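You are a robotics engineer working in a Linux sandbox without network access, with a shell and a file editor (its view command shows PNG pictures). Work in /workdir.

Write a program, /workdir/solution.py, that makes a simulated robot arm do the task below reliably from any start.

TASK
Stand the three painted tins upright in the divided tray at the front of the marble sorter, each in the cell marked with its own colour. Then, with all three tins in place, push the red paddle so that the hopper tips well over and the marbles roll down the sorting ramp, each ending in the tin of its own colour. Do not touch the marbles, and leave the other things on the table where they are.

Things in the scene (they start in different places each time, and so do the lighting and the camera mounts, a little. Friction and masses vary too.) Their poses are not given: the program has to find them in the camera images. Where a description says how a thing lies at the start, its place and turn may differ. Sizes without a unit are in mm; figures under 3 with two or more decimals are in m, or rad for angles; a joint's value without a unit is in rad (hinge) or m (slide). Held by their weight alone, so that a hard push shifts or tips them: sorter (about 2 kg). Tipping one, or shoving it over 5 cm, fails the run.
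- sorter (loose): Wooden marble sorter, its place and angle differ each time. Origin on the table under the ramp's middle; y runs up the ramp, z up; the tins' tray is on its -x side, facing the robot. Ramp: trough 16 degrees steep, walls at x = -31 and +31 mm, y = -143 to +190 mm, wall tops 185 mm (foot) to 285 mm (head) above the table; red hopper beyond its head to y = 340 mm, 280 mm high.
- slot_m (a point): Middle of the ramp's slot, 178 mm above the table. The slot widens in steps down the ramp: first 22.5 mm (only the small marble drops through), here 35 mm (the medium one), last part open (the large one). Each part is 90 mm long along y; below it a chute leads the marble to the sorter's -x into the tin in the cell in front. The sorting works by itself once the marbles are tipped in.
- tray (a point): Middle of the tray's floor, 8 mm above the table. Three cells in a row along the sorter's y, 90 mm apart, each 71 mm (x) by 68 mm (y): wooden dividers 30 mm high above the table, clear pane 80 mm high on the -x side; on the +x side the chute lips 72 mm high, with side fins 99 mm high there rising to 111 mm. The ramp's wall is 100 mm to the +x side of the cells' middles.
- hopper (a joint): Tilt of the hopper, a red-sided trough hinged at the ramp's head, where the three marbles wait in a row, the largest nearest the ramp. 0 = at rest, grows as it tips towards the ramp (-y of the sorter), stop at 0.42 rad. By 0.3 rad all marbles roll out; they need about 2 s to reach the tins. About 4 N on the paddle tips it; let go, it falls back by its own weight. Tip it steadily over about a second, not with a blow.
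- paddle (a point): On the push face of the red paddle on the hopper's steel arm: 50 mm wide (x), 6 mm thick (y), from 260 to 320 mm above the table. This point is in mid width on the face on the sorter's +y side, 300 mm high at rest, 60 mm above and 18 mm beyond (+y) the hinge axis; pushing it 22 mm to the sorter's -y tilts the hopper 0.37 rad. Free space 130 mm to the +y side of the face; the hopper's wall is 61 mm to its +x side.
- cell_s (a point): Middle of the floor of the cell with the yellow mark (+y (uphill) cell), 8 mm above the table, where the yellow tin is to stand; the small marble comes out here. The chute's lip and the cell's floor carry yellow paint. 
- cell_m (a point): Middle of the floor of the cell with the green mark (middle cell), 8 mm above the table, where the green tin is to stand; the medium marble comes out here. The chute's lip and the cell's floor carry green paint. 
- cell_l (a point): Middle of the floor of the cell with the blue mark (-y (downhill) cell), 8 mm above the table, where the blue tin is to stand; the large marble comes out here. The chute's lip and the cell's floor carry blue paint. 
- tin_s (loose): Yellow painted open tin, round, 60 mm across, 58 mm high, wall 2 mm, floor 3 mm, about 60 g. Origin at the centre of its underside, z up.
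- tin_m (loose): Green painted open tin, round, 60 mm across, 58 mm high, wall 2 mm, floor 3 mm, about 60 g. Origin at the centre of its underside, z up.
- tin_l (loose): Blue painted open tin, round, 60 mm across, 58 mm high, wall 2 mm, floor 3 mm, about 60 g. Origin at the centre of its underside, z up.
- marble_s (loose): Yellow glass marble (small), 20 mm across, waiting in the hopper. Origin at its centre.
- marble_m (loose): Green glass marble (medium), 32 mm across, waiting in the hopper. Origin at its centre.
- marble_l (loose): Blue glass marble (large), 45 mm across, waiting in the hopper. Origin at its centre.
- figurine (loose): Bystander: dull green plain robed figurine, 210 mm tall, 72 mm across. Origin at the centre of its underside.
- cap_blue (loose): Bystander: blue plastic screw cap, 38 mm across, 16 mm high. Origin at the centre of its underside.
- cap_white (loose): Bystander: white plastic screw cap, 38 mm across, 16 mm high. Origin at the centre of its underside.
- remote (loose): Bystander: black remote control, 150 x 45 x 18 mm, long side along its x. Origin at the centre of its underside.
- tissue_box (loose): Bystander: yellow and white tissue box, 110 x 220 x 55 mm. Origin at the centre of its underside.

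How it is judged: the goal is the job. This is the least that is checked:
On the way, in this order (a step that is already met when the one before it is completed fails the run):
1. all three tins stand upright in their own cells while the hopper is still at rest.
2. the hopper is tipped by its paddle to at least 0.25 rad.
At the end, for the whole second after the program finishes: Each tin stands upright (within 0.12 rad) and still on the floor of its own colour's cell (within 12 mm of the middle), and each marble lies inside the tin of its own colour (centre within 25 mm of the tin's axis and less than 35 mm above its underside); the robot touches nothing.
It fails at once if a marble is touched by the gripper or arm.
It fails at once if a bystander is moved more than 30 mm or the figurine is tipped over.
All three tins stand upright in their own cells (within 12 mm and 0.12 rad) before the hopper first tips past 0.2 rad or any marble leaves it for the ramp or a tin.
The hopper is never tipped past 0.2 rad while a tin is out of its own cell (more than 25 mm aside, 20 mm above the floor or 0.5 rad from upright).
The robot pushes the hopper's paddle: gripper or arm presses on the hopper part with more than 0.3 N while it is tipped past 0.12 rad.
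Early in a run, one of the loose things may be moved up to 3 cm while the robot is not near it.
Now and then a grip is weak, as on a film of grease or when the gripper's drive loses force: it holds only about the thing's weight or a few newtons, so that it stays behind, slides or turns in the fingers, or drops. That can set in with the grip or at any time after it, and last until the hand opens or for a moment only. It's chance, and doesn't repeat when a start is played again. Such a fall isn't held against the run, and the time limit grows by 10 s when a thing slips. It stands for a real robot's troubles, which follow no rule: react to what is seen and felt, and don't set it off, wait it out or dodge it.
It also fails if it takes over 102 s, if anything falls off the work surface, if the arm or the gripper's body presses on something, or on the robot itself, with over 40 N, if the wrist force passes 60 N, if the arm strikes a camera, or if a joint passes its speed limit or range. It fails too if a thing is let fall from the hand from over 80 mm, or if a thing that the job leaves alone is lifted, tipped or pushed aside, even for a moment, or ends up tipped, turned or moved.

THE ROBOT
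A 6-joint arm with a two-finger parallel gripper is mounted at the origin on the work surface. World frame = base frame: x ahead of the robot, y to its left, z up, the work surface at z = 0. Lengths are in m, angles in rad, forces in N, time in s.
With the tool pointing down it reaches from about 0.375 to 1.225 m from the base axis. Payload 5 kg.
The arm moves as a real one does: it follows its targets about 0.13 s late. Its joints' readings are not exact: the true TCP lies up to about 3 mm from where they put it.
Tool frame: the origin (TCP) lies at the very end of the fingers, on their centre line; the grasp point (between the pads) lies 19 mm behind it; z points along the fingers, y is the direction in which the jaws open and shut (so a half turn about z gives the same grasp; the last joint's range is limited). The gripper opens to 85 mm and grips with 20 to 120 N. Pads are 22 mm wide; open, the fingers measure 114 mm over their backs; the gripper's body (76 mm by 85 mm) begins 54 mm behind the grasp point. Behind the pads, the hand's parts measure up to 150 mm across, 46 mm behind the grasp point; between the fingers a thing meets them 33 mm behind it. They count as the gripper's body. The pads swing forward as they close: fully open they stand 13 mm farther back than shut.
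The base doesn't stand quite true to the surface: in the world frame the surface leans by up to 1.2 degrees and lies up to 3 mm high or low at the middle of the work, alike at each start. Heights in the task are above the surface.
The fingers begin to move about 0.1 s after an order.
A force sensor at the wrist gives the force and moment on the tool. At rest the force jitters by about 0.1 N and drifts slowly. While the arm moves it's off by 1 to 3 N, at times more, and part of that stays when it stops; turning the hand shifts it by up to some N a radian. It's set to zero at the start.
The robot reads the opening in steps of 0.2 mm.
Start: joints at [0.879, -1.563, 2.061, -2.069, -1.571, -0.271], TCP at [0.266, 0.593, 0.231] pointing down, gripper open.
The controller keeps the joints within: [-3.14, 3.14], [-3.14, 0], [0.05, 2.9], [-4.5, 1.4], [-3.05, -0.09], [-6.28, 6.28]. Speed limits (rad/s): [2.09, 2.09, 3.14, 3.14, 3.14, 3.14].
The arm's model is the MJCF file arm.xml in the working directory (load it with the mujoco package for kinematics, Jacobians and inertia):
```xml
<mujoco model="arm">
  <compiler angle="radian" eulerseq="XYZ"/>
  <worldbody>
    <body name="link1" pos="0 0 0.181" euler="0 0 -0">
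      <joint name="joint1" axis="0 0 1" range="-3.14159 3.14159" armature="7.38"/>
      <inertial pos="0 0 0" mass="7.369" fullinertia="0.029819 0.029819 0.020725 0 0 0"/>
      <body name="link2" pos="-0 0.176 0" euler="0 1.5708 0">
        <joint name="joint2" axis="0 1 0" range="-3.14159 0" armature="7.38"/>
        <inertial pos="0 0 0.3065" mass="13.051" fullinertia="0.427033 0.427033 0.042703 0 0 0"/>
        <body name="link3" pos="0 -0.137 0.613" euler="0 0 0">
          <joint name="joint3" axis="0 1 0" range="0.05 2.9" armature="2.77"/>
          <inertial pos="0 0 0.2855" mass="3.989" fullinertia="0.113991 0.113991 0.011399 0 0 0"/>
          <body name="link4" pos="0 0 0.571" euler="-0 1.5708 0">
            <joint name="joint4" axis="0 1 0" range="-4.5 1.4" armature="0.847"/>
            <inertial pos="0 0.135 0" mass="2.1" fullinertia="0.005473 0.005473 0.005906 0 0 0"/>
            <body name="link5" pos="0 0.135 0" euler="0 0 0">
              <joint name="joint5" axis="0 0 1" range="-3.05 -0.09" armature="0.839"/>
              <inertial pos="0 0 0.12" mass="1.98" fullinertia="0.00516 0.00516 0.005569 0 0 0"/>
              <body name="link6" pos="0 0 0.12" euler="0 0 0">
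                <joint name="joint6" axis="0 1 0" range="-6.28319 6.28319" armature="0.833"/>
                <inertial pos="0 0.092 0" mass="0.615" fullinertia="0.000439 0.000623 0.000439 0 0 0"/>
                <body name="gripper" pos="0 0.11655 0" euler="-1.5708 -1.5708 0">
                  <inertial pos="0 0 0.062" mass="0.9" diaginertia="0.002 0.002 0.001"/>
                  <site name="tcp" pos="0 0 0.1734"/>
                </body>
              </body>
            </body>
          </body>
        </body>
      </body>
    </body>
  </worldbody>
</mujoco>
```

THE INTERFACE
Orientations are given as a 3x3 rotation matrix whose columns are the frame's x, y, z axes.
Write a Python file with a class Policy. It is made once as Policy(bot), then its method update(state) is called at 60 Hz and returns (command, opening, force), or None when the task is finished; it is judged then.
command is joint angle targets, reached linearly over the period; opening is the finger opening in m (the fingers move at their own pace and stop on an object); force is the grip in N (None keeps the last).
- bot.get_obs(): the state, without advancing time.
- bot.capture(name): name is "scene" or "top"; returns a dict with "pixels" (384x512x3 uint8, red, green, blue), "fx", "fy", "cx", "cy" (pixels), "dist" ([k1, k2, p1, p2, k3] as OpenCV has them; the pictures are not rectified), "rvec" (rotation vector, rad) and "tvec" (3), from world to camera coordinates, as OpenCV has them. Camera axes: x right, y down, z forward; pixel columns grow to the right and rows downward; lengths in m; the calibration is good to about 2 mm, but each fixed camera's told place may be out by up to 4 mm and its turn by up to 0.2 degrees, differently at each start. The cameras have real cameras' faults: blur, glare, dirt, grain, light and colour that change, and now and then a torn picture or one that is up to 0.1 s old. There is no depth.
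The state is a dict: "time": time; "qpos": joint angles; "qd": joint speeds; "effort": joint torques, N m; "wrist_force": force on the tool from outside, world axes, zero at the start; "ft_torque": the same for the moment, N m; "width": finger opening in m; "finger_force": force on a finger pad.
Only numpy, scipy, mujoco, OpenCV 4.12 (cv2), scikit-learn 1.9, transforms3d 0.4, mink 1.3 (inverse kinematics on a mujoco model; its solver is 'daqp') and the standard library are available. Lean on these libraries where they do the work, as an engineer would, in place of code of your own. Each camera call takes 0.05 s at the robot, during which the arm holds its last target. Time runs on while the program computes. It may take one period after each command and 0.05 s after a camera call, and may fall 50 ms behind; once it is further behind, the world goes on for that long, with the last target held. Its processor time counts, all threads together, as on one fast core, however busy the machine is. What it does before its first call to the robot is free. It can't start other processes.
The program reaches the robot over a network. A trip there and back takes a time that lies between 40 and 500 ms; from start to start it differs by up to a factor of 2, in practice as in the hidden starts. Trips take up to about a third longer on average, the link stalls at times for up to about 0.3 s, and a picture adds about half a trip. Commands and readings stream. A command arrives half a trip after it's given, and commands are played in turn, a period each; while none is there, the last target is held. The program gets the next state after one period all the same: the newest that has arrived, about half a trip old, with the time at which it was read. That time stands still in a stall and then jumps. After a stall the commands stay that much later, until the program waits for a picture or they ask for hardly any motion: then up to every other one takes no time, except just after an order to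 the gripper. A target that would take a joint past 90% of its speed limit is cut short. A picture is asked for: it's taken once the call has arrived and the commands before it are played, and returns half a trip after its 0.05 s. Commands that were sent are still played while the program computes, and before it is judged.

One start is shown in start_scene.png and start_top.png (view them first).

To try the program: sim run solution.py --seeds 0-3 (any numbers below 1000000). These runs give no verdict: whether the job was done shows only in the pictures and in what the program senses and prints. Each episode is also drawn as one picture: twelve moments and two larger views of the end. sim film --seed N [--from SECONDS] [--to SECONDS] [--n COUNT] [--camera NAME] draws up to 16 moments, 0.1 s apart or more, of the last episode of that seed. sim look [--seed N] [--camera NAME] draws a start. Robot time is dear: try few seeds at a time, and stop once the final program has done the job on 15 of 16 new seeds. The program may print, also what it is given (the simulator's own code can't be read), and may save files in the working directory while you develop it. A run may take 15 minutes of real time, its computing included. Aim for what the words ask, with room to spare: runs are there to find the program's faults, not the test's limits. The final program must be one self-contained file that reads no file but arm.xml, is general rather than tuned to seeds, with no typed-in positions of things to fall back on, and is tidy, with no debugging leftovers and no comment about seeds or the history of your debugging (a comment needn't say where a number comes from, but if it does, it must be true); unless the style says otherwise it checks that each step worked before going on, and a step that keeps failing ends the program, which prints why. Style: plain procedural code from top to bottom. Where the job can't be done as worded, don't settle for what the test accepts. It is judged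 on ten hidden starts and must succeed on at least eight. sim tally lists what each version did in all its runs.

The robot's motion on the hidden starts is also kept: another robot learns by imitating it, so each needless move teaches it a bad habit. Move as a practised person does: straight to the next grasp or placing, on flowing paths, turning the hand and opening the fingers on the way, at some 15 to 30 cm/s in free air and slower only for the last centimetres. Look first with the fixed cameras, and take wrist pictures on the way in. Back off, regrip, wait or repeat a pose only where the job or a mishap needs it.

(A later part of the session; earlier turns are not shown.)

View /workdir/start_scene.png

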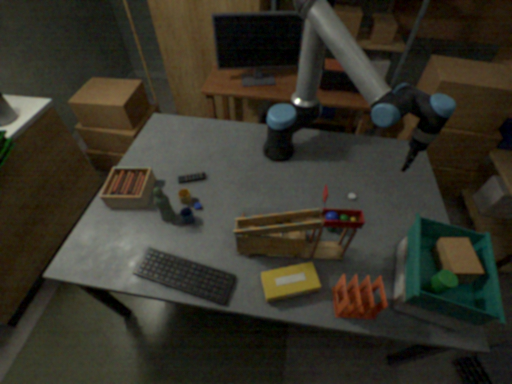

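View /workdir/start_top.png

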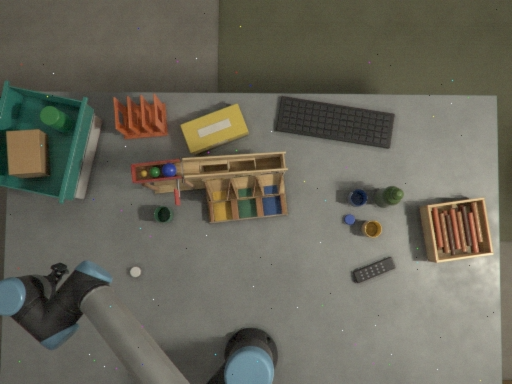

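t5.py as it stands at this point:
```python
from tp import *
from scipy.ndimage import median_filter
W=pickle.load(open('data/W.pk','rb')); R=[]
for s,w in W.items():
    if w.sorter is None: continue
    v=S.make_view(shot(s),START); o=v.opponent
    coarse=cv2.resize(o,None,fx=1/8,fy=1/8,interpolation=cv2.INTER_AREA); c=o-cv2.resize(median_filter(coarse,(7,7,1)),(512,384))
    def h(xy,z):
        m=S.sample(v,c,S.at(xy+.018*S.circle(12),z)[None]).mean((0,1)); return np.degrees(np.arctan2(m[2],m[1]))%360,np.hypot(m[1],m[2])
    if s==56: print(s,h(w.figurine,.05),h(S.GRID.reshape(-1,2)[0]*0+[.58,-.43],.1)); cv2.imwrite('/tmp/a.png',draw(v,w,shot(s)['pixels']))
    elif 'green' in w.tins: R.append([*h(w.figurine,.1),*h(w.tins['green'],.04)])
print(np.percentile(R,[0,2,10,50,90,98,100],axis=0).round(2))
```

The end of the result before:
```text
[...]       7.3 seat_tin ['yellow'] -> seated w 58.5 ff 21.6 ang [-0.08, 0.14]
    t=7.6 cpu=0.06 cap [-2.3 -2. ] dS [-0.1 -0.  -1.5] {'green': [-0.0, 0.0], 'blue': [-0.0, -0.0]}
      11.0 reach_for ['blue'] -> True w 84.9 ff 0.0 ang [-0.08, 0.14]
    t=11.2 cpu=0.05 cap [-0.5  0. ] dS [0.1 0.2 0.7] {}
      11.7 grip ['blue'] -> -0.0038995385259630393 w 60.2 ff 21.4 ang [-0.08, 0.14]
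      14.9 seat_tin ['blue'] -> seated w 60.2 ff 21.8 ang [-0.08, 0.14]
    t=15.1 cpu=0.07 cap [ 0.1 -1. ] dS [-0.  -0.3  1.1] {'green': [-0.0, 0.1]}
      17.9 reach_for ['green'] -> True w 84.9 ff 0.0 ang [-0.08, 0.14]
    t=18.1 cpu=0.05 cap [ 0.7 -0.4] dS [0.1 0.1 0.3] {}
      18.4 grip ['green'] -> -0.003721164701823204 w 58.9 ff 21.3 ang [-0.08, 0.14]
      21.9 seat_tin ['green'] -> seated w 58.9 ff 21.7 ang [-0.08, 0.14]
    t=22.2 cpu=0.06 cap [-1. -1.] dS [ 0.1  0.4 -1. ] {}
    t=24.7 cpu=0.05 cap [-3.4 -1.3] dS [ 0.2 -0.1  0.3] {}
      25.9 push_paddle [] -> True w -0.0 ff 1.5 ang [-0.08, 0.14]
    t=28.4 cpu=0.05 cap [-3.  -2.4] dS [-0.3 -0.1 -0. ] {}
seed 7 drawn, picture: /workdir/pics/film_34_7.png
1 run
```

```bash
cd /workdir; cat > show.py <<'E'
import sys,pickle,numpy as np,cv2,solution as S
T=[]
for s in sys.argv[1:]:
    L,P=pickle.load(open(f'data/run{s}.pkl','rb'))
    for p in P:
        im=p['shot']['pixels'][...,::-1]; v=S.make_view(p['shot'],p['pose']); im=np.clip(im*(130/np.median(im[150:300,100:400])),0,255).astype(np.uint8).copy()
        im=cv2.resize(im,None,fx=2,fy=2,interpolation=cv2.INTER_CUBIC)
        cv2.drawContours(im,cv2.findContours(cv2.resize(np.uint8(v.clear==0),None,fx=2,fy=2),1,1)[0],-1,(0,0,255))
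        im=im[280:620,220:860].copy(); cv2.putText(im,f"{s} t={p.get('t',0):.1f}",(3,20),0,.7,(255,255,255)); T.append(im)
while len(T)%3: T.append(T[0]*0)
cv2.imwrite('/tmp/a.png',np.vstack([np.hstack(T[i:i+3]) for i in range(0,len(T),3)]))
E
cat > lg.py <<'E'
import sys,pickle,numpy as np,solution as S,mink,mujoco
from types import SimpleNamespace
np.set_printoptions(suppress=True,precision=1,linewidth=170)
L,P=pickle.load(open(f'data/run{sys.argv[1]}.pkl','rb')); r=SimpleNamespace(sensed=mink.Configuration(mujoco.MjModel.from_xml_path('arm.xml')))
so=P[-1]['world'].sorter; last=-1
for st,pose,op,sh in L:
    if float(sys.argv[2])<=st['time']<=float(sys.argv[3]) and st['time']-last>=float(sys.argv[4]):
        last=st['time']; r.state=st; r.shift=sh; loc=lambda p:S.turned(p[:3]-S.at(so[:2],0),-so[2])*1e3
        print(f"{last:.2f}",loc(pose),loc(S.sensed_pose(r)),'F',S.turned(st['wrist_force'],-so[2]),'M',S.turned(st['ft_torque'],-so[2])*1e3,f"w {st['width']*1e3:.1f} ff {st['finger_force']:.1f}")
E
python show.py 7; python lg.py 7 24.5 28.5 .08; python lg.py 7 3.5 8.5 .12; sim film --seed 7 --from 24 --to 29 --n 12 --camera scene
```

View /tmp/a.png

View /workdir/pics/film_34_7.png

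```text
24.51 [-88.8 243.3 305. ] [-110.7  244.2  311.3] F [ 0.3 -0.3  0.1] M [110.8 194.6  -7.5] w 0.0 ff 0.0
24.59 [-88.8 243.3 305. ] [-99.9 244.6 308.3] F [ 0.4 -0.7 -0.8] M [ 31.2 150.8 -10.6] w 0.0 ff 0.0
24.68 [-88.8 243.3 305. ] [-93.1 243.9 306.2] F [ 0.2 -1.3  0. ] M [ -0.8 152.4 -16.2] w 0.0 ff 0.0
24.98 [-90.  242.7 305. ] [-90.3 243.  305. ] F [ 0.1 -0.9  0.3] M [  8.8 248.8 -18.2] w 0.0 ff 0.0
25.07 [-89.4 240.  305. ] [-90.3 243.  305. ] F [ 0.  -1.1  0.2] M [ 11.9 250.7 -20.3] w 0.0 ff 0.0
25.16 [-89.1 235.9 305. ] [-90.2 242.9 305. ] F [-0.2 -0.9  0.2] M [ 35.7 261.  -14.4] w 0.0 ff 0.0
25.25 [-88.9 230.9 305. ] [-89.8 241.9 305. ] F [-0.2 -0.3  0.8] M [ 66.8 253.9 -11.5] w 0.0 ff 0.0
25.34 [-88.8 226.7 305. ] [-89.4 238.9 305. ] F [0.5 0.3 0.2] M [ 47.7 251.4 -17.7] w 0.0 ff 0.0
25.43 [-88.7 223.3 305. ] [-89.1 234.8 305. ] F [ 0.2 -1.4  0.1] M [ 23.2 256.5  -7.7] w 0.0 ff 0.0
25.52 [-88.7 221.5 305. ] [-88.9 230.7 305. ] F [ 0.1 -0.4  0.6] M [ 20.  259.  -10.9] w 0.0 ff 0.0
25.60 [-88.7 219.7 305. ] [-88.8 226.8 305. ] F [ 0.1 -1.6  0.1] M [-42.  263.2 -19.4] w 0.0 ff 0.0
25.68 [-88.7 217.8 305. ] [-88.8 224.  305. ] F [ 0.6 -0.9  0.4] M [ -6.  250.  -19.3] w 0.0 ff 0.0
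25.77 [-88.7 216.3 305. ] [-88.7 221.7 305. ] F [-0.5 -0.9 -0.1] M [  3.1 268.  -13.9] w 0.0 ff 0.0
25.86 [-88.7 215.5 305. ] [-88.7 219.8 305. ] F [-0.3  2.2 -0.3] M [885.5 257.9  75.2] w -0.0 ff 1.7
25.95 [-88.7 215.5 305. ] [-88.6 218.  305.2] F [-2.2  2.8  2.9] M [933.9 565.6  75.9] w -0.0 ff 1.8
26.03 [-88.7 215.5 305. ] [-88.6 216.7 305.3] F [-1.1  2.9  3.2] M [912.9 438.   76.4] w -0.0 ff 1.8
26.12 [-88.7 215.5 305. ] [-88.5 216.  305.4] F [-1.4  2.1  3.4] M [900.5 437.4  78.2] w -0.0 ff 1.8
26.22 [-88.7 215.5 305. ] [-88.5 215.8 305.4] F [-1.3  2.4  3.1] M [874.  397.3  79.3] w -0.0 ff 1.7
26.30 [-88.7 215.5 305. ] [-88.5 215.7 305.4] F [-1.5  2.3  3.2] M [860.9 416.2  75.4] w -0.0 ff 1.7
26.38 [-88.7 215.5 305. ] [-88.5 215.7 305.4] F [-1.1  2.2  3.3] M [809.2 368.9  68.7] w -0.0 ff 1.6
26.47 [-88.7 215.5 305. ] [-88.5 215.7 305.4] F [-0.9  1.9  2.9] M [753.4 299.6  64.7] w -0.0 ff 1.5
26.55 [-88.7 215.5 305. ] [-88.5 215.7 305.3] F [-0.8  1.9  3.1] M [701.9 289.2  59.2] w -0.0 ff 1.4
26.65 [-88.7 215.5 305. ] [-88.5 215.7 305.3] F [-0.7  1.9  2.8] M [687.3 263.1  63.7] w -0.0 ff 1.4
26.73 [-88.7 215.5 305. ] [-88.5 215.7 305.3] F [-0.7  1.7  2.7] M [668.6 266.9  58.3] w -0.0 ff 1.3
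26.82 [-88.7 215.5 305. ] [-88.5 215.7 305.3] F [-0.6  1.7  2.6] M [643.  233.7  64.1] w -0.0 ff 1.3
26.90 [-88.7 215.5 305. ] [-88.5 215.7 305.3] F [-0.3  1.3  2.6] M [615.5 221.3  58.9] w -0.0 ff 1.2
26.98 [-88.7 215.5 305. ] [-88.5 215.7 305.3] F [-0.5  1.4  2.3] M [613.4 215.3  60. ] w -0.0 ff 1.2
27.07 [-88.7 215.5 305. ] [-88.5 215.7 305.3] F [-0.3  1.3  2.4] M [610.1 209.5  61.6] w -0.0 ff 1.2
27.15 [-88.7 215.5 305. ] [-88.5 215.6 305.3] F [0.9 1.  1.3] M [552.3 -44.8  72.4] w -0.0 ff 1.0
27.23 [-88.7 217.5 305. ] [-88.5 215.6 305.3] F [0.6 1.1 1.7] M [555.4   9.5  66.3] w -0.0 ff 1.1
27.32 [-88.7 220.5 305. ] [-88.5 215.6 305.3] F [0.5 1.3 1.6] M [553.5  14.9  63.7] w -0.0 ff 1.1
27.40 [-88.7 223.4 305. ] [-88.6 216.  305.2] F [0.5 0.1 1.2] M [314.2  75.3  29. ] w -0.0 ff 0.7
27.48 [-88.7 226.3 305. ] [-88.6 217.6 305.1] F [-0.2 -0.  -0.7] M [272.5 157.7  28.4] w -0.0 ff 0.5
27.58 [-89.  227.6 305.5] [-88.7 220.7 304.9] F [-0.2 -1.1 -0.1] M [  0.9 252.1 -16.7] w -0.0 ff 0.0
27.68 [-90.7 229.9 308.4] [-88.7 223.8 305. ] F [ 0.1 -1.5 -0.4] M [ 14.4 255.1 -20. ] w 0.0 ff 0.0
27.77 [-95.7 236.5 316.6] [-88.7 226.2 305.1] F [-0.1 -0.7  0. ] M [ 28.7 243.1 -14.4] w 0.0 ff 0.0
27.85 [-102.1  245.   327.3] [-89.4 227.8 306. ] F [ 0.6 -1.6 -0.1] M [-39.6 226.9 -20.6] w 0.0 ff 0.0
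27.95 [-110.4  256.2  341.3] [-92.2 231.6 310.5] F [ 0.9 -2.8 -2.1] M [-68.4 215.2 -24.1] w 0.0 ff 0.0
28.04 [-115.2  262.6  349.3] [-95.9 236.9 317.2] F [-0.2 -0.3  0.7] M [ 22.4 249.2  -5.9] w 0.0 ff 0.0
28.12 [-118.   266.2  353.8] [-99.8 241.9 323.2] F [-0.3 -2.2 -1.2] M [-99.2 216.6 -33.3] w 0.0 ff 0.0
28.22 [-118.7  267.2  355. ] [-106.2  250.6  334.1] F [-0.9  0.6 -0.1] M [ 37.5 271.  -13.7] w 0.0 ff 0.0
28.31 [-118.7  267.2  355. ] [-112.1  258.7  344.4] F [0.2 0.3 1. ] M [ 79.  291.8  -6.5] w 0.0 ff 0.0
28.40 [-118.7  267.2  355. ] [-116.1  264.   351.3] F [-1.3 -0.3  1.1] M [ 91.5 303.9   0.9] w 0.0 ff 0.0
3.50 [-219.1  198.1   62.9] [-224.1  198.9   99.3] F [-0.5 -0.8 -0.3] M [-29.3 235.8 -18.5] w 84.9 ff 0.0
3.62 [-217.6  198.1   52.4] [-221.1  198.2   77.3] F [-0.7 -0.1 -1.9] M [  7.2 262.5 -19.5] w 84.9 ff 0.0
3.75 [-216.1  198.1   41.8] [-219.3  198.1   63.8] F [-0.6 -1.   0.3] M [  4.5 262.3 -18.6] w 84.9 ff 0.0
3.88 [-214.8  198.1   32.6] [-217.7  198.1   53.5] F [-0.4 -0.8  0.4] M [ 19.  261.8  -8. ] w 84.9 ff 0.0
4.00 [-214.   198.1   27. ] [-216.3  198.1   43.6] F [ 0.6 -0.9  0.1] M [ 18.4 255.3 -15.4] w 84.9 ff 0.0
4.12 [-214.   198.1   27. ] [-215.   198.1   33.8] F [-0.8 -2.8 -0.6] M [  0.9 254.3 -21.6] w 84.9 ff 0.0
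4.26 [-214.   198.1   27. ] [-214.3  198.    28. ] F [-0.3 -1.  -0.7] M [  0.5 264.4 -11.2] w 84.5 ff 0.0
4.52 [-214.1  198.    27.3] [-213.8  198.1   27.2] F [-0.6 -1.1  4.3] M [-17.9 314.1 -23.9] w 58.5 ff 21.5
4.65 [-214.3  198.    34.9] [-213.8  198.1   27.2] F [-0.6 -1.4  4.4] M [-83.3 298.6 -31.3] w 58.5 ff 21.5
4.78 [-216.2  198.    55. ] [-214.2  198.    28. ] F [-0.3 -0.7 -1.4] M [  7.8 298.3 -23.3] w 58.5 ff 21.6
4.92 [-221.2  198.    87.2] [-214.7  197.9   36.5] F [-0.7 -2.  -1.6] M [  5.  279.6 -20.9] w 58.5 ff 21.6
5.06 [-220.7  192.1  118. ] [-217.   197.9   58.6] F [-0.8 -0.5 -2.4] M [ 19.9 266.8 -13.1] w 58.5 ff 21.6
5.18 [-207.4  175.3  138.3] [-220.6  197.4   88.1] F [ 0.6 -2.1 -0.6] M [ 98.5 365.   -3. ] w 58.5 ff 21.6
5.33 [-184.4  149.9  152.7] [-218.1  190.   118.8] F [-2.3 -0.4 -0.1] M [152.  426.3   0.8] w 58.5 ff 21.6
5.46 [-161.5  124.5  166.7] [-203.8  172.2  138.7] F [ 0.2  0.6 -0.1] M [ 90.5 373.6 -11.4] w 58.5 ff 21.6
5.58 [-143.6  104.8  175.1] [-183.4  149.4  152.9] F [ 0.2 -0.  -2.1] M [ 13.5 306.  -17.4] w 58.5 ff 21.6
5.71 [-134.1   94.3  169.5] [-162.6  126.4  165.8] F [ 0.5 -2.2 -1.1] M [-60.2 205.2 -26.7] w 58.5 ff 21.6
5.83 [-130.    89.8  147.1] [-145.6  107.7  173.2] F [-0.7 -2.8  1.3] M [-98.9 161.4 -21.5] w 58.5 ff 21.6
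5.97 [-130.    89.8  123.6] [-133.8   94.7  166.4] F [-0.1 -2.5  1. ] M [-99.1 164.3 -27.2] w 58.5 ff 21.6
6.10 [-130.    89.8  111.9] [-130.3   90.5  145.9] F [-0.3 -2.2  0. ] M [-40.4 232.4 -24.7] w 58.5 ff 21.6
6.23 [-130.    89.8  103.2] [-130.1   89.8  124.3] F [-1.3 -0.1 -1. ] M [ -0.5 299.5 -19. ] w 58.5 ff 21.6
6.36 [-130.    89.8   94.6] [-130.1   89.8  112.6] F [-0.8 -0.3 -0.1] M [ 15.6 290.9  -8.6] w 58.5 ff 21.6
6.48 [-130.    89.8   87. ] [-130.    89.8  104.1] F [-0.7 -0.5  0.3] M [ 10.8 284.6 -13.6] w 58.5 ff 21.6
6.62 [-130.    89.8   78.3] [-130.    89.8   95.4] F [ 0.7 -1.3  1. ] M [ 16.4 280.7 -12.2] w 58.5 ff 21.6
6.75 [-130.    89.8   69.6] [-130.    89.8   86.7] F [-0.8 -1.9 -0.6] M [  0.1 293.  -15.6] w 58.5 ff 21.6
6.88 [-130.    89.8   61. ] [-130.    89.8   78. ] F [ 0.1 -1.5 -0.8] M [ 14.6 279.3  -8.9] w 58.5 ff 21.6
7.01 [-130.    89.8   53.4] [-130.    89.8   69.9] F [-0.2 -0.8 -0.7] M [  9.9 283.8  -9.7] w 58.5 ff 21.6
7.13 [-130.    89.8   44.7] [-130.    89.8   61.8] F [-0.7 -0.9 -0.4] M [ 15.3 286.1 -10.9] w 58.5 ff 21.6
7.27 [-130.    89.8   37.4] [-130.    89.8   53.1] F [ 0.3 -0.8  0.1] M [ 16.1 287.3 -14.9] w 58.5 ff 21.6
7.39 [-130.    89.8   36. ] [-130.    89.8   45. ] F [-0.2 -0.8 -1.2] M [ 10.4 286.  -12.1] w 58.5 ff 21.6
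7.52 [-130.    89.8   36. ] [-130.1   89.7   38.5] F [-0.4 -0.9 -0.9] M [  5.6 298.3 -14.1] w 58.5 ff 21.6
7.83 [-129.9   90.2   36.7] [-129.9   90.2   36. ] F [-0.1 -0.6  0.3] M [ 11.2 251.6 -16.9] w 69.9 ff 0.0
7.96 [-129.9   90.2   43.9] [-129.9   90.2   36. ] F [-0.1 -0.5  0.4] M [ 15.2 257.3  -7.5] w 69.9 ff 0.0
8.08 [-129.9   90.2   64.1] [-130.    90.2   37. ] F [-0.2 -0.7 -0.3] M [ 11.3 268.8 -13.8] w 69.9 ff 0.0
8.21 [-129.9   90.2   90.3] [-130.1   90.2   44.7] F [-0.4 -0.6 -1.2] M [  7.2 284.4 -19.3] w 69.9 ff 0.0
8.33 [-130.    89.7  112.2] [-130.1   90.2   62.8] F [ 0.4 -0.1 -2.5] M [ 25.8 272.8 -18.9] w 69.9 ff 0.0
8.47 [-132.8   75.   128.7] [-129.6   90.2   90.1] F [0.1 0.4 0.7] M [ 14.5 236.9 -21.1] w 70.5 ff 0.0
picture: /workdir/pics/part_0_7.png
```

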